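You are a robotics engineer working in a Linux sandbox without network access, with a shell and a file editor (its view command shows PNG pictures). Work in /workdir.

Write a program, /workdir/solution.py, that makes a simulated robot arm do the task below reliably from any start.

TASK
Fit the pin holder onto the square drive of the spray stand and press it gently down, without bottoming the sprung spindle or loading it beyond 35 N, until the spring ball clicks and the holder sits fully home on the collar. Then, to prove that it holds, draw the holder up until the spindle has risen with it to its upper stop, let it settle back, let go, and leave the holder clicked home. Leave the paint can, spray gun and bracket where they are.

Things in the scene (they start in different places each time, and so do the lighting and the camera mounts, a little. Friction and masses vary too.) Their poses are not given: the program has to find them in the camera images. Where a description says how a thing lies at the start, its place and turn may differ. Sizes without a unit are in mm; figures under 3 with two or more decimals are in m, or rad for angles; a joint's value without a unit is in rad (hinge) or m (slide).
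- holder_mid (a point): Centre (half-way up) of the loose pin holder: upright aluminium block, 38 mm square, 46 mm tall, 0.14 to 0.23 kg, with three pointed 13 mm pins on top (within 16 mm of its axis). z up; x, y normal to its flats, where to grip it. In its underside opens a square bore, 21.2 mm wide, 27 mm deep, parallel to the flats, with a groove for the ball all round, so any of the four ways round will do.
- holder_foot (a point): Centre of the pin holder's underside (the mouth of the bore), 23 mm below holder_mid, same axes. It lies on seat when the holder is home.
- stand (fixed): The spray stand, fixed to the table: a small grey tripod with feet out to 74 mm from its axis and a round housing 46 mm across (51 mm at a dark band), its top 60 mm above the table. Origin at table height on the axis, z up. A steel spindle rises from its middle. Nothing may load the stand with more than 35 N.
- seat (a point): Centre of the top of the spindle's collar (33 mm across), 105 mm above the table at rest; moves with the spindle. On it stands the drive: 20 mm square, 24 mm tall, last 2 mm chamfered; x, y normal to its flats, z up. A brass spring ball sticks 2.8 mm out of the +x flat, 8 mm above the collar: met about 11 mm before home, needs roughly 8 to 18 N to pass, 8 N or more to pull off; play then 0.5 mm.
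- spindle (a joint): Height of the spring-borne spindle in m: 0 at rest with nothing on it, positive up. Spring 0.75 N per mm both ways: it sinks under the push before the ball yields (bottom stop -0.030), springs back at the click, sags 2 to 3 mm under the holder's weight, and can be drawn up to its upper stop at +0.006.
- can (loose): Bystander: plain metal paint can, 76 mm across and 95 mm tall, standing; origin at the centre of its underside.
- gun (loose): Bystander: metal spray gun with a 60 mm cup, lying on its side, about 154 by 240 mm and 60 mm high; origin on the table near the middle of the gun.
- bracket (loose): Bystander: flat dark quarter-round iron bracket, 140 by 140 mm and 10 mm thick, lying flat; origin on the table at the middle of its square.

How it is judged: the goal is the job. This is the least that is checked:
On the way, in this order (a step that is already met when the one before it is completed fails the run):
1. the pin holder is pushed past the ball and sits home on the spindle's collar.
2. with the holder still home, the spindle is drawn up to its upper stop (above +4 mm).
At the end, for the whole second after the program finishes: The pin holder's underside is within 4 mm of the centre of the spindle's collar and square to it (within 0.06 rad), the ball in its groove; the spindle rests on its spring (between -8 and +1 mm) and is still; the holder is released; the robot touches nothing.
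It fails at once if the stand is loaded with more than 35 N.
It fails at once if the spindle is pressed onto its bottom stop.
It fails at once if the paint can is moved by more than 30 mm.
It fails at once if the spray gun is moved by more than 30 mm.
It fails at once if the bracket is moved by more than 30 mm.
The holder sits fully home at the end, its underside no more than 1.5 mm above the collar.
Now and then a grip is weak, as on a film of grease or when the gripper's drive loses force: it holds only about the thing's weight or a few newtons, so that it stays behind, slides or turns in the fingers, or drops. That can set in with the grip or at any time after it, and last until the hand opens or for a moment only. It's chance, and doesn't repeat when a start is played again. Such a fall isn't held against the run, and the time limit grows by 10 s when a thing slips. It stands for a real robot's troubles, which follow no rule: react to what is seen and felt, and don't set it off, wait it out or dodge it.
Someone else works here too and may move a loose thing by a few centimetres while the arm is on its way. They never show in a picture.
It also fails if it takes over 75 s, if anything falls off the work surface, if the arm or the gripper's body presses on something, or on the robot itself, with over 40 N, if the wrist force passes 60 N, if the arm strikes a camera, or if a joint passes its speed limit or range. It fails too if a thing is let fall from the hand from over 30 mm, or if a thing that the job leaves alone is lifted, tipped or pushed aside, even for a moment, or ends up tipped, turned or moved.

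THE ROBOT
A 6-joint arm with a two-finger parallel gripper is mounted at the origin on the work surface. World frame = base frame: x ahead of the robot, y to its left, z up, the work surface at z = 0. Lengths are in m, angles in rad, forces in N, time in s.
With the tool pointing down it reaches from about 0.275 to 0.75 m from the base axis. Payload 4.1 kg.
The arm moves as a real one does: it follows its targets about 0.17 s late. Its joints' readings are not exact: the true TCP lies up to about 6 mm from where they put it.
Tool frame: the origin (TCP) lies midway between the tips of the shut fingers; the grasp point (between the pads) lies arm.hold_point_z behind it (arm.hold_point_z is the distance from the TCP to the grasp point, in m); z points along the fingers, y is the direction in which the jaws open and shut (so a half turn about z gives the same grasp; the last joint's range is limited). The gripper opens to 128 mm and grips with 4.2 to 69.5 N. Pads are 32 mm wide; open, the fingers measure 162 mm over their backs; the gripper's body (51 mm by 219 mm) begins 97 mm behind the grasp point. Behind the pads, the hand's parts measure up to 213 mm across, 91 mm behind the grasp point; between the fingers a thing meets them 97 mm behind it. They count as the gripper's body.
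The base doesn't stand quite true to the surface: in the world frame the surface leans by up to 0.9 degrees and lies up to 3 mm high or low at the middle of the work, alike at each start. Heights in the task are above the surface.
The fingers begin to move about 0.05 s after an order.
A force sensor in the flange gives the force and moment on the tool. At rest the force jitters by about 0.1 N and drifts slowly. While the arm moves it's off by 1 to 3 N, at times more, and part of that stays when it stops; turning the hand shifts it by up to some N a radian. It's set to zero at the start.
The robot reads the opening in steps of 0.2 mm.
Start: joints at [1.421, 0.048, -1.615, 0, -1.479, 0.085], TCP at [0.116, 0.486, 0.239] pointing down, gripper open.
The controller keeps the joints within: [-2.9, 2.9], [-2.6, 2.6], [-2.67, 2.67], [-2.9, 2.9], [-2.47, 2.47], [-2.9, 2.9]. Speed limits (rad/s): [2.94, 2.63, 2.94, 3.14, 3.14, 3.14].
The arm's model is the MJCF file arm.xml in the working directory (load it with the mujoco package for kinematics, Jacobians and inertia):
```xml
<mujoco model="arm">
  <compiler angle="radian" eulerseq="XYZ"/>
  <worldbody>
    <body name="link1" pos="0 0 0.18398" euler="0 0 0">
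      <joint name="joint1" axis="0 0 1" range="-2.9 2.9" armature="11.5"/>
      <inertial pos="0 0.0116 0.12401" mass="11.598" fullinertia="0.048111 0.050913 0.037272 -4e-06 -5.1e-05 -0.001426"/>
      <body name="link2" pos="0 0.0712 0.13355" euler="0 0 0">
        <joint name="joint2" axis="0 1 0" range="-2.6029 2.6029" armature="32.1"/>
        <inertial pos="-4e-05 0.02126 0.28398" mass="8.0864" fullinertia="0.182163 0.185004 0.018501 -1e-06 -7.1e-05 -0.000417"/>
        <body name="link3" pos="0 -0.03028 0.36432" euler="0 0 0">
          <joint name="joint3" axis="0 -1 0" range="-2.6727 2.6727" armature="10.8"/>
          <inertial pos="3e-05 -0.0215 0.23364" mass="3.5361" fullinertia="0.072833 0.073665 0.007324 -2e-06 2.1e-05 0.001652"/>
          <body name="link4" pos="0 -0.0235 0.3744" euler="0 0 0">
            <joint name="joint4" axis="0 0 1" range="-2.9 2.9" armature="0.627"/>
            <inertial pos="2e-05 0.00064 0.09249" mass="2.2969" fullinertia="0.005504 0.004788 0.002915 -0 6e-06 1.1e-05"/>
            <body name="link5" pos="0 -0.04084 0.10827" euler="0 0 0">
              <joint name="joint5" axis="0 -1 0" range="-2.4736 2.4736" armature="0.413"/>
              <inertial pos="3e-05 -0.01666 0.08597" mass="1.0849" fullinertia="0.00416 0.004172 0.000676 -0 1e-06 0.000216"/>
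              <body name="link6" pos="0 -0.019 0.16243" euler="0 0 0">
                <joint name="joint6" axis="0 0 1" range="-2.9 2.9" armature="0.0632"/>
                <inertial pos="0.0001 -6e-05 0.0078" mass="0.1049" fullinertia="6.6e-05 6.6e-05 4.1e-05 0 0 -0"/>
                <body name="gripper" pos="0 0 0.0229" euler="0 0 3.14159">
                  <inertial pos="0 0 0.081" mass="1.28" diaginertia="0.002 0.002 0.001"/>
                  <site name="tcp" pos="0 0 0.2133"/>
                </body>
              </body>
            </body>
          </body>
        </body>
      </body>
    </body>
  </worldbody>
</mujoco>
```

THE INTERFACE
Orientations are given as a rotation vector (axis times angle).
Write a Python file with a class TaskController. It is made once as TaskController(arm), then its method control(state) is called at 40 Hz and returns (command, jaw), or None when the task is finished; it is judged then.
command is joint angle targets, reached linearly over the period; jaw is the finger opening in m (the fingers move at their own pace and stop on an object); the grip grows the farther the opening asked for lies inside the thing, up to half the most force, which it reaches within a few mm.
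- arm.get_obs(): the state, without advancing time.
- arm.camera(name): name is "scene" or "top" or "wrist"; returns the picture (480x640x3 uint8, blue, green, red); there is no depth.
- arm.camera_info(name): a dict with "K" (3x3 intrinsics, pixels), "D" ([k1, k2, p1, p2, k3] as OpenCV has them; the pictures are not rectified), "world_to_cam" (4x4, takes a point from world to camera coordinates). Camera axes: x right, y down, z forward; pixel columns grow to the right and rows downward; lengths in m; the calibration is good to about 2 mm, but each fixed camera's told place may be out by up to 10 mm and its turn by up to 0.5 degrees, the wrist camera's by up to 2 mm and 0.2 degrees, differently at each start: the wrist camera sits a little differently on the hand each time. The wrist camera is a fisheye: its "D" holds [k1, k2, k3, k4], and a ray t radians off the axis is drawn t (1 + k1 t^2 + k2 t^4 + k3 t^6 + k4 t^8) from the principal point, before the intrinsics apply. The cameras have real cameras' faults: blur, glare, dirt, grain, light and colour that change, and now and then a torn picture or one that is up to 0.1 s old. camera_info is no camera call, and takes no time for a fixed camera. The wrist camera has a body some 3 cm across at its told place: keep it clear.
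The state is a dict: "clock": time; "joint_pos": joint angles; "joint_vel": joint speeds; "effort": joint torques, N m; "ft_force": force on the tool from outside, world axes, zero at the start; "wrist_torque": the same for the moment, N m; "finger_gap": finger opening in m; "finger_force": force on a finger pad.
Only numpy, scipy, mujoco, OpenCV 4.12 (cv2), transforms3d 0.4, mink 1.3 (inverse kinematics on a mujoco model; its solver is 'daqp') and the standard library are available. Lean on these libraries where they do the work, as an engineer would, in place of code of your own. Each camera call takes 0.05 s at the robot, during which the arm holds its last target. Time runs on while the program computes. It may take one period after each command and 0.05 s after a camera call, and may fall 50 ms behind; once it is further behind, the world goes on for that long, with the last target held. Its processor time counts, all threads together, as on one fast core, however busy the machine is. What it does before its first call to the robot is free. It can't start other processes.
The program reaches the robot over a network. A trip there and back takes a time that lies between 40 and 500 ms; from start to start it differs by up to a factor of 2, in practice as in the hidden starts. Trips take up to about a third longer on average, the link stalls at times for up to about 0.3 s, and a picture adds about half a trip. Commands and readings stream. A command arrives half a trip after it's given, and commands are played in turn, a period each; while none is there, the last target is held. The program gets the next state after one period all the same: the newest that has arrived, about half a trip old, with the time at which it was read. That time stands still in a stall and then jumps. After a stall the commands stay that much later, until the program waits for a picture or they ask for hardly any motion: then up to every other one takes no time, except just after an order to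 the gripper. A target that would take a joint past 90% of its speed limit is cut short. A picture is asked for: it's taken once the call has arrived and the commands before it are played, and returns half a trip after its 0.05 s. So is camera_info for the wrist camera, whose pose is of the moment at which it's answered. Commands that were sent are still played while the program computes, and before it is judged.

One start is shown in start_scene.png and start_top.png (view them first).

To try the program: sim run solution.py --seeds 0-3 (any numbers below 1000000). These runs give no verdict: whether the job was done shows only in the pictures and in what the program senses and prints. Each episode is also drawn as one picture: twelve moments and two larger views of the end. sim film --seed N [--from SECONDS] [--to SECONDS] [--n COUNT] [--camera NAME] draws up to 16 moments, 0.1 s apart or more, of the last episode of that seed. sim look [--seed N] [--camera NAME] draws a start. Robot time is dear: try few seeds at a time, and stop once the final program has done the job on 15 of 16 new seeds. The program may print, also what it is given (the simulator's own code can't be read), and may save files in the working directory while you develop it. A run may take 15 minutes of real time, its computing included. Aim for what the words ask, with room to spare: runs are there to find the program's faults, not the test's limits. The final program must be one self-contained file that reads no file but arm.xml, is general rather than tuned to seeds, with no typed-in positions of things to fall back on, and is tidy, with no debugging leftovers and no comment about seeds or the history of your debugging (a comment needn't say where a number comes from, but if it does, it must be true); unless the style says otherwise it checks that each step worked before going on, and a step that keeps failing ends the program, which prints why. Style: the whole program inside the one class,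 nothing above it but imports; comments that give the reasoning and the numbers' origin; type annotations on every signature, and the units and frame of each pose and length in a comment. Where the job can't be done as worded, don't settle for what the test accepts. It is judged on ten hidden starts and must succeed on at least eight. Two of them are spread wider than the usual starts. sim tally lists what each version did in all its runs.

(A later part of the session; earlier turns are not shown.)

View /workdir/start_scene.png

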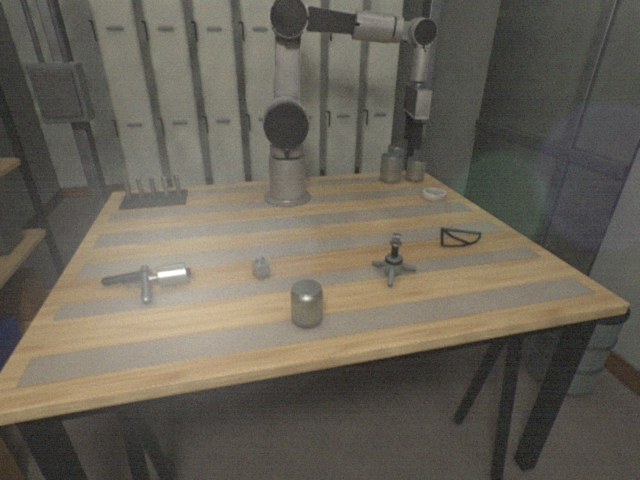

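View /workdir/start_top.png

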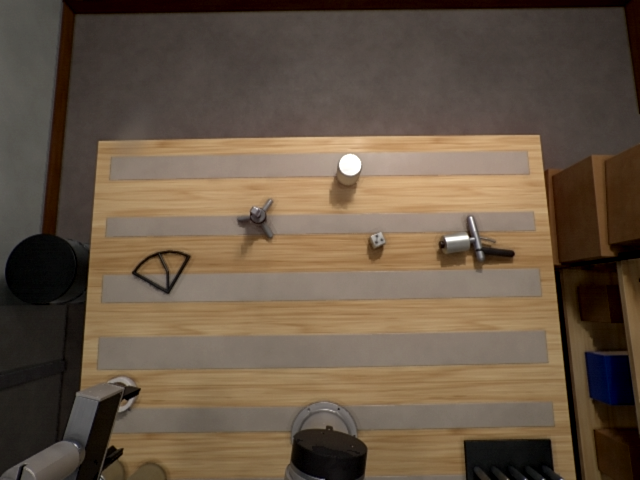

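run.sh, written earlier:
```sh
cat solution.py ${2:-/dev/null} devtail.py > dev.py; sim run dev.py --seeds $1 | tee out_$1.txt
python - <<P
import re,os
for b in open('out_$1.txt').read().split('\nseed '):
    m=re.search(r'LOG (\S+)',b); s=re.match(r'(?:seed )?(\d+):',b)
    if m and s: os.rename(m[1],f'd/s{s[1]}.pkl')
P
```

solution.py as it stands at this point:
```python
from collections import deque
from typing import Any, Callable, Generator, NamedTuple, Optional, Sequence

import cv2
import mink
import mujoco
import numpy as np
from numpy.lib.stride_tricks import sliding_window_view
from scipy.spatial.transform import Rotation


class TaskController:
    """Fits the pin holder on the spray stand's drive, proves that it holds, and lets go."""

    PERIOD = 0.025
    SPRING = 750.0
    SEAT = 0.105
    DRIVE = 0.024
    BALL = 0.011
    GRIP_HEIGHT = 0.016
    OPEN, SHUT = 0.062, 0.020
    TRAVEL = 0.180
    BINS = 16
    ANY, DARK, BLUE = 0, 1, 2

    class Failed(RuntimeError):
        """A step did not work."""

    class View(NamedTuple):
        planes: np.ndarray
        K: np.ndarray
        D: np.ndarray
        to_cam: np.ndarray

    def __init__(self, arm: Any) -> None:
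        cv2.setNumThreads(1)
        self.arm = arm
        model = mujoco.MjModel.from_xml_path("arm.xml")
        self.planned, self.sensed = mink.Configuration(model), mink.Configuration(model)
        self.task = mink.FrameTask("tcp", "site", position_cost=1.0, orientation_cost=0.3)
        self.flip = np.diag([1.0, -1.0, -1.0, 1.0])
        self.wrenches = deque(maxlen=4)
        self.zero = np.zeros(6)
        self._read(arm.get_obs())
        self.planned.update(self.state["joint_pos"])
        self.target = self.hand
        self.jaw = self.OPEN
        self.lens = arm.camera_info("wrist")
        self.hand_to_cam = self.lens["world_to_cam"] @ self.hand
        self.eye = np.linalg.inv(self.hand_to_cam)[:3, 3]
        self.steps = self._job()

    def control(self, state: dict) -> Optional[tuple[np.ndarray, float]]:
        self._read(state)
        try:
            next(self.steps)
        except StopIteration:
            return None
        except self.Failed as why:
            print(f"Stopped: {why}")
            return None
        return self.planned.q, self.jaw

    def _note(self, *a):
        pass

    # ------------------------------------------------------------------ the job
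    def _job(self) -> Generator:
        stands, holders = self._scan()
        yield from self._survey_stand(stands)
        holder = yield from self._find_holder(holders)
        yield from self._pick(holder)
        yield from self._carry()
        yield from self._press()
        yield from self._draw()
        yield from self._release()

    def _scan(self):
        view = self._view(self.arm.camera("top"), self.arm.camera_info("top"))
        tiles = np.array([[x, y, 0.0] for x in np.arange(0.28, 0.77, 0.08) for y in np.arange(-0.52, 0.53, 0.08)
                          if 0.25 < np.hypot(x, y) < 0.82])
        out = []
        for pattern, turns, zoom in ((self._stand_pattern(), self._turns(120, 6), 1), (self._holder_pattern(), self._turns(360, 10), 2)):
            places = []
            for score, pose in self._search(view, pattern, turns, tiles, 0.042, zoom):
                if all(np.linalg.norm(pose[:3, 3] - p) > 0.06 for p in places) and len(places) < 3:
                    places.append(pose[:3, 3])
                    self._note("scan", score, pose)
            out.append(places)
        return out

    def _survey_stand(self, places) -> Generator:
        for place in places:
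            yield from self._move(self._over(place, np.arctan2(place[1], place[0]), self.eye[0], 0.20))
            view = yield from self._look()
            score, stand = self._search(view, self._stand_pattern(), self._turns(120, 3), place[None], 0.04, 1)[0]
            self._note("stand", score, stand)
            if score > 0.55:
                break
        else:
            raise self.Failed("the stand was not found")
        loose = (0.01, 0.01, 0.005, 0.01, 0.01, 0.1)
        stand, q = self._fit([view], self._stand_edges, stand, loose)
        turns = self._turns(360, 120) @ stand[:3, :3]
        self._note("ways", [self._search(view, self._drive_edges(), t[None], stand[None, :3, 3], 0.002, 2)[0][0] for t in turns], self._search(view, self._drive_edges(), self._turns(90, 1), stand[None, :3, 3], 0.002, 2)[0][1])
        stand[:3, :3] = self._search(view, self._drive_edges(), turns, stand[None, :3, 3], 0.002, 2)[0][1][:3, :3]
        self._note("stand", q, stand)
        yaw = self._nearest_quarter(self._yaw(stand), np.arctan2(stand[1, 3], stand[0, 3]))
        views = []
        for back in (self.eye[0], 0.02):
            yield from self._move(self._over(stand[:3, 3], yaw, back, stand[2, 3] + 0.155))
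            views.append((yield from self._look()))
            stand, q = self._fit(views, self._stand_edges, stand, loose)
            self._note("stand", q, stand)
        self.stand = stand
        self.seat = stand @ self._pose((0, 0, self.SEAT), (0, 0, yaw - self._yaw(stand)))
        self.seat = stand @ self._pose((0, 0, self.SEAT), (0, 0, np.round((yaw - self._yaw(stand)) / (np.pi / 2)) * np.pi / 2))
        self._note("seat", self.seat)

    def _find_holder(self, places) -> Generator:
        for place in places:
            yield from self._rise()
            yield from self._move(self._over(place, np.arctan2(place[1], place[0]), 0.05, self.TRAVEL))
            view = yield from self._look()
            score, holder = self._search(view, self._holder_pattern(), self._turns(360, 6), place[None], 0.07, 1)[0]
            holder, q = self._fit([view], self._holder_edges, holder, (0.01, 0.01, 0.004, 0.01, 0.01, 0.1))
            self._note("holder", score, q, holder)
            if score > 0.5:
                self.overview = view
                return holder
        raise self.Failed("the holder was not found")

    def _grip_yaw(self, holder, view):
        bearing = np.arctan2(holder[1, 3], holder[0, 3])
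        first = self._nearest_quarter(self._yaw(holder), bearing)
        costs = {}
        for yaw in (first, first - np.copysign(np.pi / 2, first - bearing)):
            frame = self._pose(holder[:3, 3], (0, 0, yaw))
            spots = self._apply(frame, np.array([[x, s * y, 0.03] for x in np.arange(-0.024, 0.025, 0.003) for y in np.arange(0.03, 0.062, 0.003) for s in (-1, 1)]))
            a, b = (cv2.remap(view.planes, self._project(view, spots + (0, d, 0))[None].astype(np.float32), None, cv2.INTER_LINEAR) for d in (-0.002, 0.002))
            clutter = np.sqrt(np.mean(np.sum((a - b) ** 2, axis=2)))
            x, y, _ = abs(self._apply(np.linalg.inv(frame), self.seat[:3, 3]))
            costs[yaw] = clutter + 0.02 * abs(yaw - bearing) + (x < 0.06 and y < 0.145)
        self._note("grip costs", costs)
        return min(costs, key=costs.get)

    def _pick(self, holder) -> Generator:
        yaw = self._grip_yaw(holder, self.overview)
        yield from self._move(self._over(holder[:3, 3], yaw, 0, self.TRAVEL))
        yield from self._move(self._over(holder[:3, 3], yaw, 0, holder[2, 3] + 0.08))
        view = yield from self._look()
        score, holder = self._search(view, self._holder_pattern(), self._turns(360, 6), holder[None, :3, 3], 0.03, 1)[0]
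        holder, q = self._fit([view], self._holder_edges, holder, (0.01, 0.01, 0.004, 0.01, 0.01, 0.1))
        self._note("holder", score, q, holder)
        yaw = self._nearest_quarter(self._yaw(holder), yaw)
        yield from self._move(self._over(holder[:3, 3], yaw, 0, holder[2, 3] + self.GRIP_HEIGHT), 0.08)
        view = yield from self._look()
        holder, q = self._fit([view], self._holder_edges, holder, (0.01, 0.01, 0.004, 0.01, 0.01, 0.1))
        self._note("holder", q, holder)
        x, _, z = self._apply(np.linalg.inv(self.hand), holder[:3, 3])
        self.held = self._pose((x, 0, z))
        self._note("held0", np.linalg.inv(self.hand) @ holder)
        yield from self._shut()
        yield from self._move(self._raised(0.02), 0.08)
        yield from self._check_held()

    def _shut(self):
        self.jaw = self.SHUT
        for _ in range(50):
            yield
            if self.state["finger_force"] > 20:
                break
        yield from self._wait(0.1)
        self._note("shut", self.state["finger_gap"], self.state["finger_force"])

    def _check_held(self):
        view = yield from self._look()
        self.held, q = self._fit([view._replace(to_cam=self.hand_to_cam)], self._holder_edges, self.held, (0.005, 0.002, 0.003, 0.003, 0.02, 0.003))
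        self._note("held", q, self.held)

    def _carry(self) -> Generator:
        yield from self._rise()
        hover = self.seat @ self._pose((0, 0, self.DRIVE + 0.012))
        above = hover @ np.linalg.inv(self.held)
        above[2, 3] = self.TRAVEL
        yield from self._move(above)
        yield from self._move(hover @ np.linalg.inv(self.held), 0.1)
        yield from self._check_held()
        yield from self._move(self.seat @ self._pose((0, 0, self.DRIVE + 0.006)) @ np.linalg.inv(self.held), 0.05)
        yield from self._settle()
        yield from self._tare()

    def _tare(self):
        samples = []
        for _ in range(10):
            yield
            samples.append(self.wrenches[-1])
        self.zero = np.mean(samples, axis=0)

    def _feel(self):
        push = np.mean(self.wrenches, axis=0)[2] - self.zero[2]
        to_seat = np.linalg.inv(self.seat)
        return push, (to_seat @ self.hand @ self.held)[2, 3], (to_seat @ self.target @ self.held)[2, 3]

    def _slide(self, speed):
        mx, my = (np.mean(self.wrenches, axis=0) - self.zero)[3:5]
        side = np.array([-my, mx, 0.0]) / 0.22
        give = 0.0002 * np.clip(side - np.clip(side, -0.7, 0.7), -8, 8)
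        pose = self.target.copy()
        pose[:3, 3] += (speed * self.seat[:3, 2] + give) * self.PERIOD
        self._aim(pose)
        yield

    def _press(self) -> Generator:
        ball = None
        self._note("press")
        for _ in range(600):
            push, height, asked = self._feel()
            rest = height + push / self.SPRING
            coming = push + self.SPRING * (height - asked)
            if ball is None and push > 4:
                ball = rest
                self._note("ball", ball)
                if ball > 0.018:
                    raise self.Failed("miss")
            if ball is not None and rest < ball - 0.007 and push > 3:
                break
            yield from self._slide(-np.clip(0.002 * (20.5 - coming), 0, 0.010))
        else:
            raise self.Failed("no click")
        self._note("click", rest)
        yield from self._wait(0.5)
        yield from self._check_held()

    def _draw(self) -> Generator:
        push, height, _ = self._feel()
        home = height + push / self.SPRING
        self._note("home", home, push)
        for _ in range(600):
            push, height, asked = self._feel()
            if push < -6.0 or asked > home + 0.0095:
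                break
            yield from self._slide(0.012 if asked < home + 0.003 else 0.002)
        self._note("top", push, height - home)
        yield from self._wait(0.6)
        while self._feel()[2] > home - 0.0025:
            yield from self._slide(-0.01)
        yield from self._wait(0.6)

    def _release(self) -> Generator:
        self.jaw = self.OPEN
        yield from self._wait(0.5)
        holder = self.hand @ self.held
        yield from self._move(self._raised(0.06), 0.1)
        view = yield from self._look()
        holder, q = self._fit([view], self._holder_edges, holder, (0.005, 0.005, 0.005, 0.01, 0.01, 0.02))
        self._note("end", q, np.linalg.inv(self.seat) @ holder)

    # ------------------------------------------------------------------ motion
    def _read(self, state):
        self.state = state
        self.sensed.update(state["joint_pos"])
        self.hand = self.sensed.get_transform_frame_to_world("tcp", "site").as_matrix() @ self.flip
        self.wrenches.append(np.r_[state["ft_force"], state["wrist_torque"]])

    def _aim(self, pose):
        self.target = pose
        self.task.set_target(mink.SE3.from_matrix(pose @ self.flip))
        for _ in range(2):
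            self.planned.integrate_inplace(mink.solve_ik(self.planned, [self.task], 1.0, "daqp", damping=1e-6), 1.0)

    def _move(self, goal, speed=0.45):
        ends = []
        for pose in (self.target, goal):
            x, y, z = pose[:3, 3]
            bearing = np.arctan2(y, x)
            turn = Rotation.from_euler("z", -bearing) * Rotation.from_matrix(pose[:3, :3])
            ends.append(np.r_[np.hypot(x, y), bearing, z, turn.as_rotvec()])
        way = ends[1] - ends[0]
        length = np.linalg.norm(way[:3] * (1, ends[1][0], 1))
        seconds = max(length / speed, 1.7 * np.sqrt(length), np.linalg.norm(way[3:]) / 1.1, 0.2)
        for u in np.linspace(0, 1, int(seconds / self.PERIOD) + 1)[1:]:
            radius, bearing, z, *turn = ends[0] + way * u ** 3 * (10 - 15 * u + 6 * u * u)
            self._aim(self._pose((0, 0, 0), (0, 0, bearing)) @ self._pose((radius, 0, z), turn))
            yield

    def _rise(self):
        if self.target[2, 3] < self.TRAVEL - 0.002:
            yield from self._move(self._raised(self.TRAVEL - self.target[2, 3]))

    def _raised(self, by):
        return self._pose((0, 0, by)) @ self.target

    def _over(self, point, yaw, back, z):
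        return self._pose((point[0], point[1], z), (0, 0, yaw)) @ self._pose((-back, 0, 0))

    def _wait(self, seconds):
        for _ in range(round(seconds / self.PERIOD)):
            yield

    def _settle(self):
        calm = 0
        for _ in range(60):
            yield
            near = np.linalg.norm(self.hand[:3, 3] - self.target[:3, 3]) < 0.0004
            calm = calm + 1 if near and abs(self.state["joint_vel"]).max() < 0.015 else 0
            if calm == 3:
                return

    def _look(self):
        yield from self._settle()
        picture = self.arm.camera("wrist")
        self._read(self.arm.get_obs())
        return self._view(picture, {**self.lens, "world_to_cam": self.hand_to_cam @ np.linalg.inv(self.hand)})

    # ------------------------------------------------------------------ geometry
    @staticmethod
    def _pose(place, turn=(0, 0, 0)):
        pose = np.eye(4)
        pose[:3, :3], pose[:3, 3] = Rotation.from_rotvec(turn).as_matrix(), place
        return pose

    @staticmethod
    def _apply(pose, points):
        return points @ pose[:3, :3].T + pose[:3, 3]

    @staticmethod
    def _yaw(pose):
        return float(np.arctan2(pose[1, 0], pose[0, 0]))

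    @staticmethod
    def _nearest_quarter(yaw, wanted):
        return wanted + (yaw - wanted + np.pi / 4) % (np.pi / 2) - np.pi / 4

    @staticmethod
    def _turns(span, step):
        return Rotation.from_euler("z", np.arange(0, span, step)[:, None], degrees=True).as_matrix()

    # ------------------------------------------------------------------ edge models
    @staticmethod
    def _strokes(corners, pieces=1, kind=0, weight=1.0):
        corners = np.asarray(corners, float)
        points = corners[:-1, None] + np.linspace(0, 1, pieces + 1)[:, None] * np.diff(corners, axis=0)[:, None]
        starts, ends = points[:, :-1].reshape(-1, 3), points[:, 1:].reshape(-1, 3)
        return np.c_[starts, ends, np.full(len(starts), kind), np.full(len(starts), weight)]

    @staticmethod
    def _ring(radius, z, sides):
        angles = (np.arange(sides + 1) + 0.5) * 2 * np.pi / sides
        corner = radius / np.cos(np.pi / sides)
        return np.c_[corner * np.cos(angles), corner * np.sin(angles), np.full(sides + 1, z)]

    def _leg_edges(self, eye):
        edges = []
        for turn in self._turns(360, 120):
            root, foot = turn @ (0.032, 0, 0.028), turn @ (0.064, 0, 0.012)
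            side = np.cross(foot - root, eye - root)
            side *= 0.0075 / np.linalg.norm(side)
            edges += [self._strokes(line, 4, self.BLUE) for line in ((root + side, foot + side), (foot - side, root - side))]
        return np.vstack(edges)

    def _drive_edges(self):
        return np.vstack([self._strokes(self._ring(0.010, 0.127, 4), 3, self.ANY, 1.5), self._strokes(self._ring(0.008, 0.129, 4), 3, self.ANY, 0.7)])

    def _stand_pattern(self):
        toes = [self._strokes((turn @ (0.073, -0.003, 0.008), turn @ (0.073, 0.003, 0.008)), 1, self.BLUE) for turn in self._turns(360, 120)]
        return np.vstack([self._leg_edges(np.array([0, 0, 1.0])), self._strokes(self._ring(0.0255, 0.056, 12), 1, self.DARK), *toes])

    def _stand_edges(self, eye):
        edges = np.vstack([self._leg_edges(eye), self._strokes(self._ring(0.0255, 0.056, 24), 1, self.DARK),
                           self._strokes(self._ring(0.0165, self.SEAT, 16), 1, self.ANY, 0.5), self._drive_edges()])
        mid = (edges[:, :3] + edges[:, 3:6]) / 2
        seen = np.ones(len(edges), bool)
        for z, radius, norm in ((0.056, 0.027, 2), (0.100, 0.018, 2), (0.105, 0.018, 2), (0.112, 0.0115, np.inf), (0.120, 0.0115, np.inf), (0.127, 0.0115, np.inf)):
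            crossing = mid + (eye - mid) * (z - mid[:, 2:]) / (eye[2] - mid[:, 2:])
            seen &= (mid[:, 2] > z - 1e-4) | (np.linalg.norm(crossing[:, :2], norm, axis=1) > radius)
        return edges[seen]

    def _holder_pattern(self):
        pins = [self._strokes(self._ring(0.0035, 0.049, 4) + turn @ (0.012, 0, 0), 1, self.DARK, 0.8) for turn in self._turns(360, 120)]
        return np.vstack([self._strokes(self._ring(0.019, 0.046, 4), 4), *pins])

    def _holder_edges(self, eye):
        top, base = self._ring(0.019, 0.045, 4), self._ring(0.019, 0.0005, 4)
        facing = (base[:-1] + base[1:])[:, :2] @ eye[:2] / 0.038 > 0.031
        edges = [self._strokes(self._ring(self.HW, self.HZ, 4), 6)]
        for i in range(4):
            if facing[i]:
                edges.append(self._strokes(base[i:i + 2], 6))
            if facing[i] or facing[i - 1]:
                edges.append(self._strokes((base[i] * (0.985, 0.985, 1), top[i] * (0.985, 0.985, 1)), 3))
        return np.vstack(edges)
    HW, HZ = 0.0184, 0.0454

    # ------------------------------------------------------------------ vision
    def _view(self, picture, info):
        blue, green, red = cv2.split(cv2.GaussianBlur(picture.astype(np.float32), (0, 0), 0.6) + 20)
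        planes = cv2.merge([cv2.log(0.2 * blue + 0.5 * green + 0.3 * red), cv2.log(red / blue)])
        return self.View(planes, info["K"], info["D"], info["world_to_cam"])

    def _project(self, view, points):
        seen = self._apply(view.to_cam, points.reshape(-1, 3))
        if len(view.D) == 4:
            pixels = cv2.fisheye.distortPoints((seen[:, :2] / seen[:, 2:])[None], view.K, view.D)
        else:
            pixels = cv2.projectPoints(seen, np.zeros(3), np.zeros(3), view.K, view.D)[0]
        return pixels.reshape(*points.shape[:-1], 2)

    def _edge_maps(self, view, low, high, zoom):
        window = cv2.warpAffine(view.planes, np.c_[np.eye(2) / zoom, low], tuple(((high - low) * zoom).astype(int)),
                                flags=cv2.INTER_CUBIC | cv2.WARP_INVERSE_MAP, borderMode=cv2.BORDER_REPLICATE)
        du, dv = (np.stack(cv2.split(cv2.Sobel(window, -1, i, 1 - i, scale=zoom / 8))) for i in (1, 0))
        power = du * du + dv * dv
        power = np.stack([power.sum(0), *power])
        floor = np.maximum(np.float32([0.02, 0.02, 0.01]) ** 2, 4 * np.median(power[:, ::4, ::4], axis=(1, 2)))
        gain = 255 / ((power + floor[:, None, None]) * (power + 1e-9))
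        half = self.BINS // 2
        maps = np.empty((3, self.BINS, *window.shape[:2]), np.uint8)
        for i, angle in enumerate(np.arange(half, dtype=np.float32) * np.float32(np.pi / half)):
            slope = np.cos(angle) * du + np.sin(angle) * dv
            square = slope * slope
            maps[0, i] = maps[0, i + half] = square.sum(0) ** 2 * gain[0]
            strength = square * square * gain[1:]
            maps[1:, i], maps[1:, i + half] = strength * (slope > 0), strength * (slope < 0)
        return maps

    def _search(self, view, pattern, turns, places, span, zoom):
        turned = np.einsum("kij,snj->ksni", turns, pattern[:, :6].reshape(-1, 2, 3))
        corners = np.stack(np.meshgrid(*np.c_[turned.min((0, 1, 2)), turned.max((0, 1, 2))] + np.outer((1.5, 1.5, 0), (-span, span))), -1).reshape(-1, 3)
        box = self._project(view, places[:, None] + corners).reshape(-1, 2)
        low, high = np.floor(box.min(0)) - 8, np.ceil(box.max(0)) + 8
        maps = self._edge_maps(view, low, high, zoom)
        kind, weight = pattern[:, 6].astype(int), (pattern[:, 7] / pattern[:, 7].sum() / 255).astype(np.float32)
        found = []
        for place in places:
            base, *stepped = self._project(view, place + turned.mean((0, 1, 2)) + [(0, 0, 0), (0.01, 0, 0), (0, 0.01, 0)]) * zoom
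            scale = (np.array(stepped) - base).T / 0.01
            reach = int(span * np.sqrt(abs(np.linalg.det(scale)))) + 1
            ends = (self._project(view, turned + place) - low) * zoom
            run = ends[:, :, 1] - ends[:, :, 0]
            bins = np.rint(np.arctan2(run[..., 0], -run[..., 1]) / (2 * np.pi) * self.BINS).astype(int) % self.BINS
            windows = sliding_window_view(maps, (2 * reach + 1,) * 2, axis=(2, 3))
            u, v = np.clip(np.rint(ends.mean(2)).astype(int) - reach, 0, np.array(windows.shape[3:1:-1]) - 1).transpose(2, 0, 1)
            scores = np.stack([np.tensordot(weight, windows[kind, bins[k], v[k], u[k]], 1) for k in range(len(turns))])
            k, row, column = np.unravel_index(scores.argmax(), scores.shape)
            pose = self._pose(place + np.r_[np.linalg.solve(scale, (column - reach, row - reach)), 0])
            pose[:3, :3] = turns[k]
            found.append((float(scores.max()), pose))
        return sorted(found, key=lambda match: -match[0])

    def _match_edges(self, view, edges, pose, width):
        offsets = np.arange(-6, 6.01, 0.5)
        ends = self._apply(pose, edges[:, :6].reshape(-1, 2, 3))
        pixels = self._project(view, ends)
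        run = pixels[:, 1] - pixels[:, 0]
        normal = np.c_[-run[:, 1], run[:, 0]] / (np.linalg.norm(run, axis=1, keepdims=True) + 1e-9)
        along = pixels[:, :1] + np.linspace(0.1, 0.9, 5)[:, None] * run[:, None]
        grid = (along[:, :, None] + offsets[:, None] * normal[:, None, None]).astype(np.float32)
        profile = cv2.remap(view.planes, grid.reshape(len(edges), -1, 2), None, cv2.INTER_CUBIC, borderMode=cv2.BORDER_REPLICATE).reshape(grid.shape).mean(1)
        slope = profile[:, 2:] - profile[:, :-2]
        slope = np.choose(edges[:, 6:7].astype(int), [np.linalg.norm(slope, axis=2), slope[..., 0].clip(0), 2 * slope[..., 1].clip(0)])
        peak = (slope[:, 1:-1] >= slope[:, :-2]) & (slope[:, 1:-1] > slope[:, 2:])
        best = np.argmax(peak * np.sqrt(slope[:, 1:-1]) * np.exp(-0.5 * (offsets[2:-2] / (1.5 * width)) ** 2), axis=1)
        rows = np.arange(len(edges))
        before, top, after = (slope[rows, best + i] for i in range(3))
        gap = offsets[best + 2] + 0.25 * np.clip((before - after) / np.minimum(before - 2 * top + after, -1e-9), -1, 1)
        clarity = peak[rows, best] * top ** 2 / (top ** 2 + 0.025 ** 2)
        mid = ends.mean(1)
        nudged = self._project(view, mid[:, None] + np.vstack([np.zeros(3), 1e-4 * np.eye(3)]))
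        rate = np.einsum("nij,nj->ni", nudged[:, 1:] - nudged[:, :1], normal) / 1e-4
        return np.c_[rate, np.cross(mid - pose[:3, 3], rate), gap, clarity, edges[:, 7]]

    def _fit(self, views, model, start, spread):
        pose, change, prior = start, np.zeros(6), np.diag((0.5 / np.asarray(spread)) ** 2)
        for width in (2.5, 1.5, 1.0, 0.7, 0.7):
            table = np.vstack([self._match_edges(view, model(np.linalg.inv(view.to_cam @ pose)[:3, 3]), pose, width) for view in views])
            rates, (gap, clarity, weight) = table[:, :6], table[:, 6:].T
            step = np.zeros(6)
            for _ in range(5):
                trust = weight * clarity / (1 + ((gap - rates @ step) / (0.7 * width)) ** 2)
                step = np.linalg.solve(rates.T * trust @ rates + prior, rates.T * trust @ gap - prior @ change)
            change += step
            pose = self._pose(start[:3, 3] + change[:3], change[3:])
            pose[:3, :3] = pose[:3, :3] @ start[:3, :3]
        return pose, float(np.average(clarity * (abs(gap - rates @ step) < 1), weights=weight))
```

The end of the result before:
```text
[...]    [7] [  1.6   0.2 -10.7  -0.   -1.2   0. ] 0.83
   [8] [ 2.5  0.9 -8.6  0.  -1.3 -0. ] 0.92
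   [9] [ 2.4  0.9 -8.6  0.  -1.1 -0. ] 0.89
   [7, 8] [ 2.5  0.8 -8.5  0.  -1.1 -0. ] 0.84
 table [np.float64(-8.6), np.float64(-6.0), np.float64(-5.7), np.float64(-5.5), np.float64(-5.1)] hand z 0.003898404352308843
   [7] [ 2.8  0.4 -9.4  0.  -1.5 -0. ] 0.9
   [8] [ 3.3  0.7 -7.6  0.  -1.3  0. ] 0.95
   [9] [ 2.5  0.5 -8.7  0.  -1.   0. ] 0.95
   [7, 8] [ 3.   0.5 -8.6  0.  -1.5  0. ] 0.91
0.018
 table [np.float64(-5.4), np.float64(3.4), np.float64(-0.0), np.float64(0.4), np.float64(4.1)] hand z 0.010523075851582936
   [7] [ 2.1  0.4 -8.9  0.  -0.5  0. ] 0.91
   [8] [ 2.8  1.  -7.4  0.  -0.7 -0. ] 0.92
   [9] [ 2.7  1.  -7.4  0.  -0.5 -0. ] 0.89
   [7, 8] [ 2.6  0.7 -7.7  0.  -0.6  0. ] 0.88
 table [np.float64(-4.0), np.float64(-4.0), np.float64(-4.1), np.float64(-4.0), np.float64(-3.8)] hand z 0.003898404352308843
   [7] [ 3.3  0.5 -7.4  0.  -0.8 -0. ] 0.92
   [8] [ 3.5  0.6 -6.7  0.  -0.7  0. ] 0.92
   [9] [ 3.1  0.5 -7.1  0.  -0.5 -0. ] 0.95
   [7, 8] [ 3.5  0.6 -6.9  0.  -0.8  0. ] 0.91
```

```bash
cd /workdir; python - <<'E'
s=open('solution.py').read()
s=s.replace("self._ring(self.HW, self.HZ, 4)","self._ring(0.018, 0.046, 4)").replace("    HW, HZ = 0.0184, 0.0454\n","")
s=s.replace("self._strokes(self._ring(0.019, 0.046, 4), 4), *pins","self._strokes(self._ring(0.0185, 0.046, 4), 4), *pins")
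a=s.index("    # ------------------------------------------------------------------ the job");b=s.index("    # ------------------------------------------------------------------ motion")
s=s[:a]+'''    # ------------------------------------------------------------------ the job
    def _job(self) -> Generator:
        stands, self.places = self._scan()
        yield from self._survey_stand(stands)
        stage = "table"
        for attempt in range(6):
            try:
                if stage == "table":
                    holder, view = yield from self._find_holder()
                    yield from self._pick(holder, view)
                if stage == "drive":
                    yield from self._regrip()
                else:
                    yield from self._carry()
                yield from self._press()
                yield from self._draw()
                yield from self._release()
                print("Done: the holder is clicked home and held a pull to the upper stop.")
                return
            except self.Failed as why:
                print(f"Attempt {attempt + 1}: {why}")
                stage = yield from self._recover()
        raise self.Failed("six attempts failed")

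    def _recover(self) -> Generator:
        if self.jaw == self.OPEN and not self.engaged:
            return "table"
        if self.engaged:
            for _ in range(200):
                push, height, asked = self._feel()
                if push + self.SPRING * (height - asked) < 2.0 or asked > 0.03:
                    break
                yield from self._slide(0.015)
        try:
            yield from self._check_held()
        except self.Failed:
            if self.engaged:
                self.jaw = self.OPEN
                yield from self._wait(0.4)
            self.jaw, self.engaged = self.OPEN, False
            self.places = [self.last_held * (1, 1, 0)]
            return "table"
        holder = self.hand @ self.held
        x, y, z = self._apply(np.linalg.inv(self.seat), holder[:3, 3])
        self._note("recover", x, y, z)
        if self.engaged and np.hypot(x, y) < 0.008 and z < 0.017 and self._feel()[0] < 4:
            return "drive"
        self.engaged = False
        if np.hypot(x, y) < 0.02:
            self.misses += 1
            self.aim_off = 0.0025 * np.array([(0, 0), (-1, 0), (1, 0), (0, 1), (0, -1)][self.misses % 5])
            return "hand"
        yield from self._put_back()
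        return "table"

    def _scan(self):
        view = self._view(self.arm.camera("top"), self.arm.camera_info("top"))
        tiles = np.array([[x, y, 0.0] for x in np.arange(0.28, 0.77, 0.08) for y in np.arange(-0.52, 0.53, 0.08)
                          if 0.25 < np.hypot(x, y) < 0.82])
        out = []
        for pattern, turns, zoom in ((self._stand_pattern(), self._turns(120, 6), 1), (self._holder_pattern(), self._turns(360, 10), 2)):
            places = []
            for score, pose in self._search(view, pattern, turns, tiles, 0.042, zoom):
                if all(np.linalg.norm(pose[:3, 3] - p) > 0.06 for p in places) and len(places) < 3:
                    places.append(pose[:3, 3])
                    if len(places)<3: self._note("scan", score, pose)
            out.append(places)
        return out

    def _sight(self, model, start, earlier=()):
        for _ in range(3):
            view = yield from self._look()
            pose, quality = self._fit([view], model, start, self.LOOSE)
            self._note("sight", quality, pose)
            if quality > 0.65:
                return (self._fit([*earlier, view], model, pose, self.LOOSE)[0] if earlier else pose), view
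        raise self.Failed("the wrist camera does not show the thing where it should be")
    LOOSE = (0.01, 0.01, 0.005, 0.01, 0.01, 0.1)

    def _survey_stand(self, places) -> Generator:
        for place in np.repeat(places, 2, axis=0):
            yield from self._move(self._over(place, np.arctan2(place[1], place[0]), self.eye[0], 0.20))
            view = yield from self._look()
            score, stand = self._search(view, self._stand_pattern(), self._turns(120, 3), place[None], 0.04, 1)[0]
            self._note("stand", score, stand)
            if score > 0.55:
                break
        else:
            raise self.Failed("the stand was not found")
        stand, q = self._fit([view], self._stand_edges, stand, self.LOOSE)
        turns = self._turns(360, 120) @ stand[:3, :3]
        self._note("ways", [self._search(view, self._drive_edges(), t[None], stand[None, :3, 3], 0.002, 2)[0][0] for t in turns])
        stand[:3, :3] = self._search(view, self._drive_edges(), turns, stand[None, :3, 3], 0.002, 2)[0][1][:3, :3]
        yaw = self._nearest_quarter(self._yaw(stand), np.arctan2(stand[1, 3], stand[0, 3]))
        views = []
        for back in (self.eye[0], 0.02):
            yield from self._move(self._over(stand[:3, 3], yaw, back, stand[2, 3] + 0.155))
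            stand, view = yield from self._sight(self._stand_edges, self._pose(stand[:3, 3], (0, 0, self._yaw(stand))), views)
            views.append(view)
        top = self._apply(stand, np.array([0, 0, self.SEAT + self.DRIVE]))
        self.seat = self._pose(top - (0, 0, self.DRIVE), (0, 0, self._nearest_quarter(self._yaw(stand), yaw)))
        self._note("seat", self.seat, stand)

    def _find_holder(self) -> Generator:
        tiles = np.array([(x, y, 0) for x in (-0.07, 0, 0.07) for y in (-0.07, 0, 0.07)])
        for place in np.repeat(self.places, 2, axis=0):
            yield from self._rise()
            yield from self._move(self._over(place, np.arctan2(place[1], place[0]), 0.07, self.TRAVEL))
            view = yield from self._look()
            found = self._search(view, self._holder_pattern(), self._turns(360, 6), place + tiles, 0.037, 1)
            score, holder = found[0]
            holder, quality = self._fit([view], self._holder_edges, holder, self.LOOSE)
            self._note("holder", score, quality, holder, [f[0] for f in found])
            if score > 0.5 and quality > 0.65:
                self.places = [holder[:3, 3], *self.places[:2]]
                return holder, view
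        raise self.Failed("the holder was not found")

    def _grip_yaw(self, holder, view):
        bearing = np.arctan2(holder[1, 3], holder[0, 3])
        first = self._nearest_quarter(self._yaw(holder), bearing)
        costs = {}
        for yaw in (first, first - np.copysign(np.pi / 2, first - bearing)):
            frame = self._pose(holder[:3, 3], (0, 0, yaw))
            spots = self._apply(frame, np.array([[x, s * y, 0.03] for x in np.arange(-0.024, 0.025, 0.003) for y in np.arange(0.03, 0.062, 0.003) for s in (-1, 1)]))
            a, b = (cv2.remap(view.planes, self._project(view, spots + (0, d, 0))[None].astype(np.float32), None, cv2.INTER_LINEAR) for d in (-0.002, 0.002))
            clutter = np.sqrt(np.mean(np.sum((a - b) ** 2, axis=2)))
            x, y, _ = abs(self._apply(np.linalg.inv(frame), self.seat[:3, 3]))
            costs[yaw] = clutter + 0.03 * abs(yaw - bearing) + (y < 0.145) * max(0, 0.07 - x) * 50
        self._note("grip costs", costs)
        return min(costs, key=costs.get)

    def _pick(self, holder, overview) -> Generator:
        yaw = self._grip_yaw(holder, overview)
        yield from self._move(self._over(holder[:3, 3], yaw, 0, self.TRAVEL))
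        yield from self._move(self._over(holder[:3, 3], yaw, 0, holder[2, 3] + 0.08))
        holder, _ = yield from self._sight(self._holder_edges, holder)
        yaw = self._nearest_quarter(self._yaw(holder), yaw)
        yield from self._move(self._over(holder[:3, 3], yaw, 0, holder[2, 3] + self.GRIP_HEIGHT), 0.07)
        holder, _ = yield from self._sight(self._holder_edges, holder)
        self.origin = self._pose(holder[:3, 3], (0, 0, yaw))
        yield from self._shut(holder)
        yield from self._move(self._raised(0.02), 0.08)
        if (yield from self._check_held()):
            raise self.Failed("the holder slid in the fingers as it was lifted")

    def _shut(self, holder):
        x, y, z = self._apply(np.linalg.inv(self.hand), holder[:3, 3])
        self._note("held0", np.linalg.inv(self.hand) @ holder)
        self.held, self.held_views = self._pose((x, 0, z)), []
        self.jaw = self.SHUT
        for _ in range(50):
            yield
            if self.state["finger_force"] > 20:
                break
        yield from self._wait(0.1)
        self._note("shut", self.state["finger_gap"], self.state["finger_force"])
        if abs(self.state["finger_gap"] - 0.038) > 0.002 or self.state["finger_force"] < 20:
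            raise self.Failed("the fingers did not get a firm grip on two flats")

    def _check_held(self):
        for _ in range(3):
            view = (yield from self._look())._replace(to_cam=self.hand_to_cam)
            if self.state["finger_gap"] < 0.034:
                break
            pose, quality = self._fit([view], self._holder_edges, self.held, (0.002, 0.002, 0.003, 0.003, 0.02, 0.003))
            shift = np.linalg.norm(np.subtract(*(self._project(view, self._apply(p, np.array([0, 0, 0.046]))) for p in (pose, self.held)))[1])
            self._note("held", quality, pose, shift)
            if quality > 0.72 and shift < 1.5:
                self.held_views.append(view)
                self.held = self._fit(self.held_views[-3:], self._holder_edges, pose, (0.002, 0.002, 0.003, 0.003, 0.02, 0.003))[0]
                return False
            turns = Rotation.from_euler("y", np.arange(-24, 25, 4)[:, None], degrees=True).as_matrix()
            places = np.array([(0, 0, z) for z in np.arange(-0.046, 0.025, 0.004)])
            fits = [self._fit([view], self._holder_edges, guess, (0.004, 0.002, 0.004, 0.003, 0.04, 0.003))
                    for _, guess in self._search(view, self._holder_edges(self.eye), turns, places, 0.010, 1)[:4]]
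            pose, quality = max(fits, key=lambda fit: fit[1])
            self._note("held anew", quality, pose)
            if quality > 0.75:
                self.held, self.held_views = pose, [view]
                return True
        raise self.Failed("the holder is no longer in the fingers")

    def _held_upright(self):
        pitch = Rotation.from_matrix(self.held[:3, :3]).as_rotvec()[1]
        return self._pose(self.held[:3, 3], (0, pitch if abs(pitch) > 0.035 else 0, 0))

    def _put_back(self):
        goal = self._pose((0, 0, 0.003)) @ self.origin @ np.linalg.inv(self._held_upright())
        if np.linalg.norm(goal[:2, 3] - self.target[:2, 3]) > 0.02:
            yield from self._rise()
            yield from self._move(self._pose((0, 0, self.TRAVEL - goal[2, 3])) @ goal, 0.3)
        yield from self._move(goal, 0.1)
        yield from self._settle()
        self.jaw = self.OPEN
        yield from self._wait(0.5)

    def _carry(self) -> Generator:
        yield from self._rise()
        yield from self._move(self._over(self.seat[:3, 3], self._yaw(self.seat), 0, self.TRAVEL), 0.3)
        yield from self._check_held()
        self._note("held final", self.held)
        yield from self._move(self.seat @ self._pose((*self.aim_off, self.DRIVE + 0.006)) @ np.linalg.inv(self._held_upright()), 0.08)
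        yield from self._settle()
        samples = []
        for _ in range(10):
            yield
            samples.append(self.wrenches[-1])
        self.zero = np.mean(samples, axis=0)
        self.engaged = True

    def _regrip(self):
        holder = self.hand @ self.held
        self.jaw = self.OPEN
        yield from self._wait(0.5)
        view = yield from self._look()
        starts = [self._pose((*self.seat[:2, 3], self.seat[2, 3] + z), (0, 0, self._yaw(self.seat))) for z in (-0.008, -0.003, 0.002, 0.007, 0.012)]
        holder, quality = max((self._fit([view], self._holder_edges, start, (0.002, 0.002, 0.004, 0.01, 0.01, 0.02)) for start in starts), key=lambda fit: fit[1])
        self._note("regrip", quality, np.linalg.inv(self.seat) @ holder)
        if quality < 0.65:
            raise self.Failed("the holder is not on the drive")
        yield from self._move(self._over(holder[:3, 3], self._yaw(self.seat), 0, holder[2, 3] + self.GRIP_HEIGHT) @ self._pose((0, -self.held[1, 3], 0)), 0.06)
        yield from self._settle()
        yield from self._shut(holder)
        yield from self._check_held()

    def _feel(self):
        push = np.mean(self.wrenches, axis=0)[2] - self.zero[2]
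        return push, (self.hand @ self.held - self.seat)[2, 3], (self.target @ self.held - self.seat)[2, 3]

    def _slide(self, speed):
        mx, my = (np.mean(self.wrenches, axis=0) - self.zero)[3:5]
        side = np.array([-my, mx]) / 0.22
        pose = self.target.copy()
        pose[:3, 3] += np.r_[0.00025 * np.clip(side - np.clip(side, -0.6, 0.6), -8, 8), speed] * self.PERIOD
        self._aim(pose)
        yield

    def _press(self) -> Generator:
        self._note("press")
        seated = stalled = 0
        level = -1.0
        peak = 0
        for _ in range(480):
            push, height, asked = self._feel()
            peak = max(peak, push)
            rest = height + push / self.SPRING
            on_top = push > 2 and rest > 0.017
            seated = seated + 1 if push > 3.5 and rest < 0.005 else 0
            if seated == 12:
                break
            if 4 < push < 7 and 0.005 < rest < 0.017:
                level = rest
            limit = 8.0 if on_top else 21.0
            room = min((limit - push) / self.SPRING - (height - asked), asked - max(level - 0.029, -0.022))
            stalled = stalled + 1 if room < 0.0007 else 0
            if stalled == 60:
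                raise self.Failed("the holder rests on top of the drive" if on_top else "the ball did not yield")
            yield from self._slide(0.0 if seated else -np.clip(2.0 * room, 0, 0.010))
        else:
            raise self.Failed("the holder did not go home in time")
        self._note("click", rest, "ball", level, "peak", peak, np.linalg.inv(self.seat) @ self.hand @ self.held)
        if (yield from self._check_held()):
            raise self.Failed("the holder slid in the fingers as it was pressed")

    def _draw(self) -> Generator:
        push, height, _ = self._feel()
        home = height + push / self.SPRING
        self._note("home", home, push)
        levels = deque(maxlen=60)
        while True:
            push, height, asked = self._feel()
            rest = height + push / self.SPRING
            levels.append(rest)
            if asked > home + 0.0105:
                raise self.Failed("the holder did not draw the spindle to its stop")
            if height > home + 0.005 and (push < -7.0 or push < -5.0 and rest < np.median(levels) - 0.0012):
                break
            yield from self._slide(0.012 if asked < home + 0.004 else 0.0012)
        self._note("top", push, height - home)
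        self._aim(self._raised(height - asked))
        pulls = []
        for _ in range(20):
            yield
            pulls.append(-self._feel()[0])
        self._note("pulls", max(pulls), pulls[-1])
        if pulls[-1] < 3.5:
            raise self.Failed("the holder let go under the pull")
        while self._feel()[2] > home - 0.0025:
            yield from self._slide(-0.01)
        for _ in range(20):
            yield from self._slide(0.0)
        push, height, _ = self._feel()
        self._note("back", push, height + push / self.SPRING - home)
        if abs(height + push / self.SPRING - home) > 0.004:
            raise self.Failed("the holder is no longer home after the pull")

    def _release(self) -> Generator:
        holder = self.hand @ self.held
        self.jaw = self.OPEN
        yield from self._wait(0.4)
        left, _ = yield from self._sight(self._holder_edges, holder)
        self._note("end", np.linalg.inv(self.seat) @ left, np.linalg.inv(holder) @ left)
        if self.state["finger_gap"] < 0.05 or abs(left[2, 3] - holder[2, 3]) > 0.006:
            raise self.Failed("the holder did not stay home when it was let go")
        yield from self._move(self._raised(0.07), 0.1)
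        yield from self._settle()

'''+s[b:]
s=s.replace("        self.zero = np.zeros(6)\n","        self.zero = np.zeros(6)\n        self.engaged, self.misses, self.aim_off = False, 0, np.zeros(2)\n")
s=s.replace("        self.wrenches.append(np.r_","        if state[\"finger_gap\"] > 0.034:\n            self.last_held = self.hand[:3, 3]\n        self.wrenches.append(np.r_")
open('solution.py','w').write(s)
E
bash run.sh 4-7 | grep -v scan; python ana.py f 4 5;cp m2.png m3.png;  python ana.py f 6 7
```

```text
seed 4: ran (34.77 s, 0.31 s of it while the program computed)
  peaks (forces smoothed over 0.04 s; joint_speed as a share of its limit): {'wrist_N': 9.15, 'joint_speed': 0.59}
  printed:
    2.8 stand 0.8989 [522.0, 175.4, 0.0, 87.0, 0.0, 0.0]
    2.8 ways [0.17 0.17 0.42]
    4.3 sight 0.8948 [520.1, 174.7, -2.2, -33.3, 0.9, -0.1]
    5.9 sight 0.8699 [520.9, 174.5, -2.3, -33.4, 0.4, 0.5]
    5.9 seat [521.9, 173.4, 104.3, 56.7, 0.0, 0.0] [520.2, 174.9, -0.7, -33.3, 1.0, 0.1]
    8.1 holder 0.7864 0.9803 [542.2, -67.1, -1.5, -69.5, 0.0, -0.0] [0.79 0.45 0.4  0.33 0.32 0.3  0.28 0.24 0.22]
    8.1 grip costs {0.36: 0.025, -1.21: 0.071}
    10.1 sight 0.9599 [541.3, -67.2, -3.5, -68.5, -0.0, 0.3]
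    12.3 sight 0.9322 [541.7, -67.6, -3.2, -69.4, -0.2, 0.3]
    12.3 held0 [0.2, -0.6, -15.7, -90.8, -0.2, 0.3]
    12.7 shut 0.0378 34.6317
    14.3 held 0.9088 [0.3, 0.6, -16.1, 0.0, -0.8, 0.0] 0.5245
    16.9 held 0.8934 [0.5, 0.6, -15.3, 0.1, -0.6, 0.1] 0.0525
    16.9 held final [0.4, 0.7, -15.6, 0.1, -0.8, 0.1]
    18.6 press
    22.9 click 0.0002 ball 0.0106 peak 11.6766 [-0.2, -0.5, -10.2, 0.1, -0.7, 0.1]
    24.6 held 0.8256 [0.6, 0.7, -15.1, 0.1, -0.8, 0.1] 0.0401
    24.6 home 0.0003 7.7390
    29.0 top -5.8119 0.0075
    29.5 pulls 6.8266 6.8266
    31.0 back 1.6698 -0.0004
    31.6 sight 0.8654 [523.2, 174.0, 103.8, 57.6, -1.0, 0.4]
    31.6 end [1.2, -0.8, -0.6, 0.9, -1.0, 0.4] [1.0, -0.1, 1.7, 0.7, -0.2, 0.3]
    Done: the holder is clicked home and held a pull to the upper stop.
    LOG d/r_93867.pkl
seed 5: ran (38.88 s, 0.34 s of it while the program computed)
  peaks (forces smoothed over 0.04 s; joint_speed as a share of its limit): {'wrist_N': 11.47, 'joint_speed': 0.67}
  printed:
    3.3 stand 0.8801 [467.4, -191.4, 0.0, 102.0, 0.0, 0.0]
    3.3 ways [0.23 0.34 0.65]
    4.9 sight 0.8118 [467.5, -191.8, -7.8, -16.9, 0.3, 0.3]
    6.5 sight 0.8693 [467.4, -190.9, -7.8, -17.0, -0.1, 1.2]
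    6.5 seat [467.1, -193.8, 99.5, -16.9, 0.0, 0.0] [468.0, -190.8, -5.5, -16.9, 0.0, 1.4]
    9.2 holder 0.7681 0.9835 [503.4, 301.6, -4.2, 108.3, 0.0, -0.0] [0.77 0.41 0.33 0.33 0.3  0.29 0.27 0.23 0.21]
    9.2 grip costs {0.32: 0.063, 1.89: 0.047}
    12.0 sight 0.9778 [502.1, 302.0, 2.3, 109.9, 0.3, -0.1]
    14.1 sight 0.9381 [502.1, 302.5, 4.1, 110.2, 0.4, -0.4]
    14.1 held0 [0.5, -0.1, -14.2, 0.3, 0.3, -0.4]
    14.5 shut 0.0380 34.5369
    16.1 held 0.9482 [-0.3, 0.2, -17.1, -0.0, 0.1, 0.0] 0.9492
    19.4 held 0.8808 [0.1, 0.5, -14.8, -0.1, 0.3, -0.0] 0.7141
    19.4 held final [-0.0, 0.2, -15.4, -0.1, 0.3, -0.0]
    21.2 press
    26.6 click 0.0049 ball 0.0141 peak 13.2990 [0.9, 0.8, -12.9, -0.1, 0.4, -0.0]
    28.3 held 0.8927 [0.7, 0.7, -13.6, -0.1, 0.6, -0.1] 0.0299
    28.3 home 0.0058 13.3390
    33.1 top -6.4027 0.0073
    33.6 pulls 7.6309 7.3578
    35.1 back 1.8821 0.0000
    35.8 sight 0.8929 [470.1, -193.5, 104.9, -18.1, 1.3, 0.1]
    35.8 end [2.7, 1.2, 5.4, -1.2, 1.3, 0.1] [0.8, 0.0, 2.1, -1.1, 0.9, 0.2]
    Done: the holder is clicked home and held a pull to the upper stop.
    LOG d/r_40202.pkl
seed 6: ran (36.58 s, 0.38 s of it while the program computed)
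  peaks (forces smoothed over 0.04 s; joint_speed as a share of its limit): {'wrist_N': 8.98, 'joint_speed': 0.59}
  printed:
    3.0 stand 0.7868 [444.4, 132.0, 0.0, 111.0, 0.0, 0.0]
    3.0 ways [0.27 0.23 0.38]
    4.7 sight 0.7848 [444.1, 132.2, -1.4, -9.9, 1.0, 1.0]
    6.4 sight 0.7770 [444.8, 131.9, 1.3, -10.1, -0.3, -0.0]
    6.4 seat [445.3, 131.4, 106.9, -10.0, 0.0, 0.0] [444.4, 131.8, 1.9, -10.0, 0.4, 0.1]
    9.1 holder 0.6560 0.9452 [605.8, -237.3, -2.6, 110.2, 0.0, -0.0] [0.66 0.42 0.37 0.28 0.26 0.26 0.25 0.23 0.22]
    9.1 grip costs {0.35: 0.048, -1.22: 0.047}
    11.6 sight 0.8301 [605.7, -236.9, -3.2, 110.8, 0.1, 0.1]
    13.2 sight 0.9425 [605.8, -236.7, -2.7, 110.5, -0.4, -0.0]
    13.2 held0 [-0.0, 0.2, -15.4, 179.7, -0.4, -0.0]
    13.6 shut 0.0378 34.7500
    15.4 held 0.9410 [0.4, 0.0, -14.7, 0.0, 0.2, 0.0] 0.2567
    18.4 held 0.9683 [0.5, 0.4, -14.5, 0.0, 0.3, 0.1] 0.0702
    18.4 held final [0.5, 0.3, -14.5, 0.1, 0.3, 0.1]
    20.0 press
    24.3 click 0.0014 ball 0.0107 peak 10.6376 [0.4, -0.1, -8.9, 0.1, 0.3, 0.1]
    26.1 held 0.9016 [0.4, 0.4, -14.9, 0.1, 0.1, 0.2] 0.0249
    26.1 home 0.0007 8.3827
    30.7 top -6.4184 0.0076
    31.2 pulls 8.2635 7.1079
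    32.7 back 1.8655 0.0000
    33.4 sight 0.9261 [445.2, 131.5, 104.6, -9.5, -0.1, 0.3]
    33.4 end [-0.1, 0.1, -2.2, 0.5, -0.1, 0.3] [-0.5, -0.3, -0.5, 0.3, -0.2, 0.1]
    Done: the holder is clicked home and held a pull to the upper stop.
    LOG d/r_98371.pkl
seed 7: ran (67.49 s, 0.49 s of it while the program computed)
  peaks (forces smoothed over 0.04 s; joint_speed as a share of its limit): {'wrist_N': 11.68, 'joint_speed': 0.65}
  printed:
    3.2 stand 0.8897 [502.8, -112.2, 0.0, 99.0, 0.0, 0.0]
    3.2 ways [0.25 0.2  0.47]
    4.8 sight 0.8240 [503.0, -111.8, -5.2, -21.6, 0.3, 1.2]
    6.5 sight 0.8499 [503.2, -112.1, -3.5, -21.7, -0.3, 0.5]
    6.5 seat [502.8, -113.3, 101.8, -21.7, 0.0, 0.0] [503.1, -112.1, -3.2, -21.7, 0.1, 0.6]
    9.0 holder 0.7491 0.9749 [533.6, 318.7, 0.2, 81.3, -0.0, 0.0] [0.75 0.49 0.44 0.44 0.38 0.32 0.3  0.3  0.27]
    9.0 grip costs {-0.15: 0.034, 1.42: 0.078}
    11.2 sight 0.9434 [535.3, 319.6, 5.0, 81.1, 0.4, 1.1]
    12.8 sight 0.9364 [535.3, 319.4, 4.9, 81.3, 0.6, 2.0]
    12.8 held0 [-0.3, -0.5, -16.9, 90.2, 0.6, 2.0]
    13.2 shut 0.0378 34.7496
    14.8 held 0.9144 [-1.0, 1.5, -18.7, 0.0, 2.4, 0.0] 2.5489
    14.8 held anew 0.9084 [-2.2, 1.0, -22.9, 0.0, -0.5, 0.0]
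    Attempt 1: the holder slid in the fingers as it was lifted
    15.1 held 0.9030 [-1.9, 1.1, -22.5, 0.0, -0.6, 0.0] 0.0292
    15.1 recover -0.1318 0.4148 -0.0833
    18.9 holder 0.7636 0.9764 [533.8, 314.5, 0.4, 81.0, -0.0, 0.0] [0.76 0.52 0.49 0.47 0.39 0.31 0.3  0.3  0.25]
    18.9 grip costs {-0.16: 0.032, 1.41: 0.08}
    21.2 sight 0.9435 [535.4, 315.6, 5.1, 81.2, 0.3, 1.0]
    22.5 sight 0.9384 [535.4, 315.4, 4.7, 81.5, 0.5, 1.8]
    22.5 held0 [-0.4, -0.5, -17.2, 90.2, 0.6, 1.9]
    22.9 shut 0.0378 34.7499
    24.6 held 0.9114 [-0.9, 1.5, -18.8, 0.0, 2.1, 0.0] 2.4632
    24.6 held anew 0.9100 [-4.9, 1.2, -20.9, 0.0, 5.8, 0.0]
    Attempt 2: the holder slid in the fingers as it was lifted
    24.8 held 0.9108 [-4.9, 1.2, -20.8, 0.0, 5.8, 0.1] 0.0130
    24.8 recover -0.1332 0.4106 -0.0816
    28.9 holder 0.7306 0.9749 [537.5, 314.0, 0.9, 80.5, -0.0, 0.0] [0.73 0.53 0.49 0.43 0.39 0.34 0.33 0.31 0.27]
    28.9 grip costs {-0.17: 0.033, 1.4: 0.079}
    31.2 sight 0.9402 [538.9, 315.0, 4.6, 80.6, 0.2, 1.2]
    33.4 sight 0.9445 [538.7, 314.7, 4.4, 81.2, 0.7, 2.1]
    33.4 held0 [-0.1, -0.3, -16.2, 90.6, 0.7, 2.1]
    33.8 shut 0.0378 34.7509
    35.4 held 0.8982 [-0.7, 1.3, -18.9, 0.0, 0.9, 0.0] 1.7485
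    35.4 held anew 0.8986 [-0.9, 1.3, -19.1, 0.0, 1.0, 0.0]
    Attempt 3: the holder slid in the fingers as it was lifted
    35.6 held 0.9002 [-0.9, 1.3, -19.2, 0.0, 1.0, 0.0] 0.0187
    35.6 recover -0.1259 0.4123 -0.0805
    39.3 holder 0.7212 0.9743 [536.8, 311.1, 1.3, 80.6, -0.0, 0.0] [0.72 0.49 0.48 0.43 0.38 0.33 0.32 0.31 0.26]
    39.3 grip costs {-0.16: 0.032, 1.41: 0.074}
    41.6 sight 0.9689 [536.7, 311.7, -0.2, 80.9, -0.0, 0.8]
    43.4 sight 0.9686 [537.0, 311.8, 1.2, 80.7, -0.1, 0.7]
    43.4 held0 [0.2, 0.0, -14.9, 89.9, -0.1, 0.7]
    44.0 shut 0.0378 34.7495
    45.7 held 0.8830 [0.4, 1.4, -13.6, 0.0, 1.7, 0.0] 1.1668
    48.8 held 0.9167 [1.2, 1.9, -10.4, 0.1, 2.2, 0.0] 0.6574
    48.8 held final [1.0, 1.9, -11.5, 0.1, 2.3, -0.0]
    50.3 press
    55.1 click 0.0046 ball 0.0137 peak 12.9751 [1.1, 0.3, -12.7, 0.1, 0.1, -0.0]
    56.8 held 0.9060 [1.5, 2.1, -9.9, 0.1, 2.1, -0.0] 0.5540
    56.8 home 0.0049 13.0068
    61.5 top -6.2010 0.0071
    62.0 pulls 7.7877 7.3728
    63.5 back 2.6017 0.0009
    64.4 sight 0.9210 [504.6, -113.4, 104.7, -21.2, 1.1, 0.0]
    64.4 end [1.7, 0.6, 2.9, 0.5, 1.1, 0.0] [0.0, 0.0, 0.6, 0.4, 1.2, 0.1]
    Done: the holder is clicked home and held a pull to the upper stop.
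    LOG d/r_97105.pkl
seed 4 drawn, picture: /workdir/pics/film_10_4.png
seed 5 drawn, picture: /workdir/pics/film_10_5.png
seed 6 drawn, picture: /workdir/pics/film_10_6.png
seed 7 drawn, picture: /workdir/pics/film_10_7.png
4 run
```

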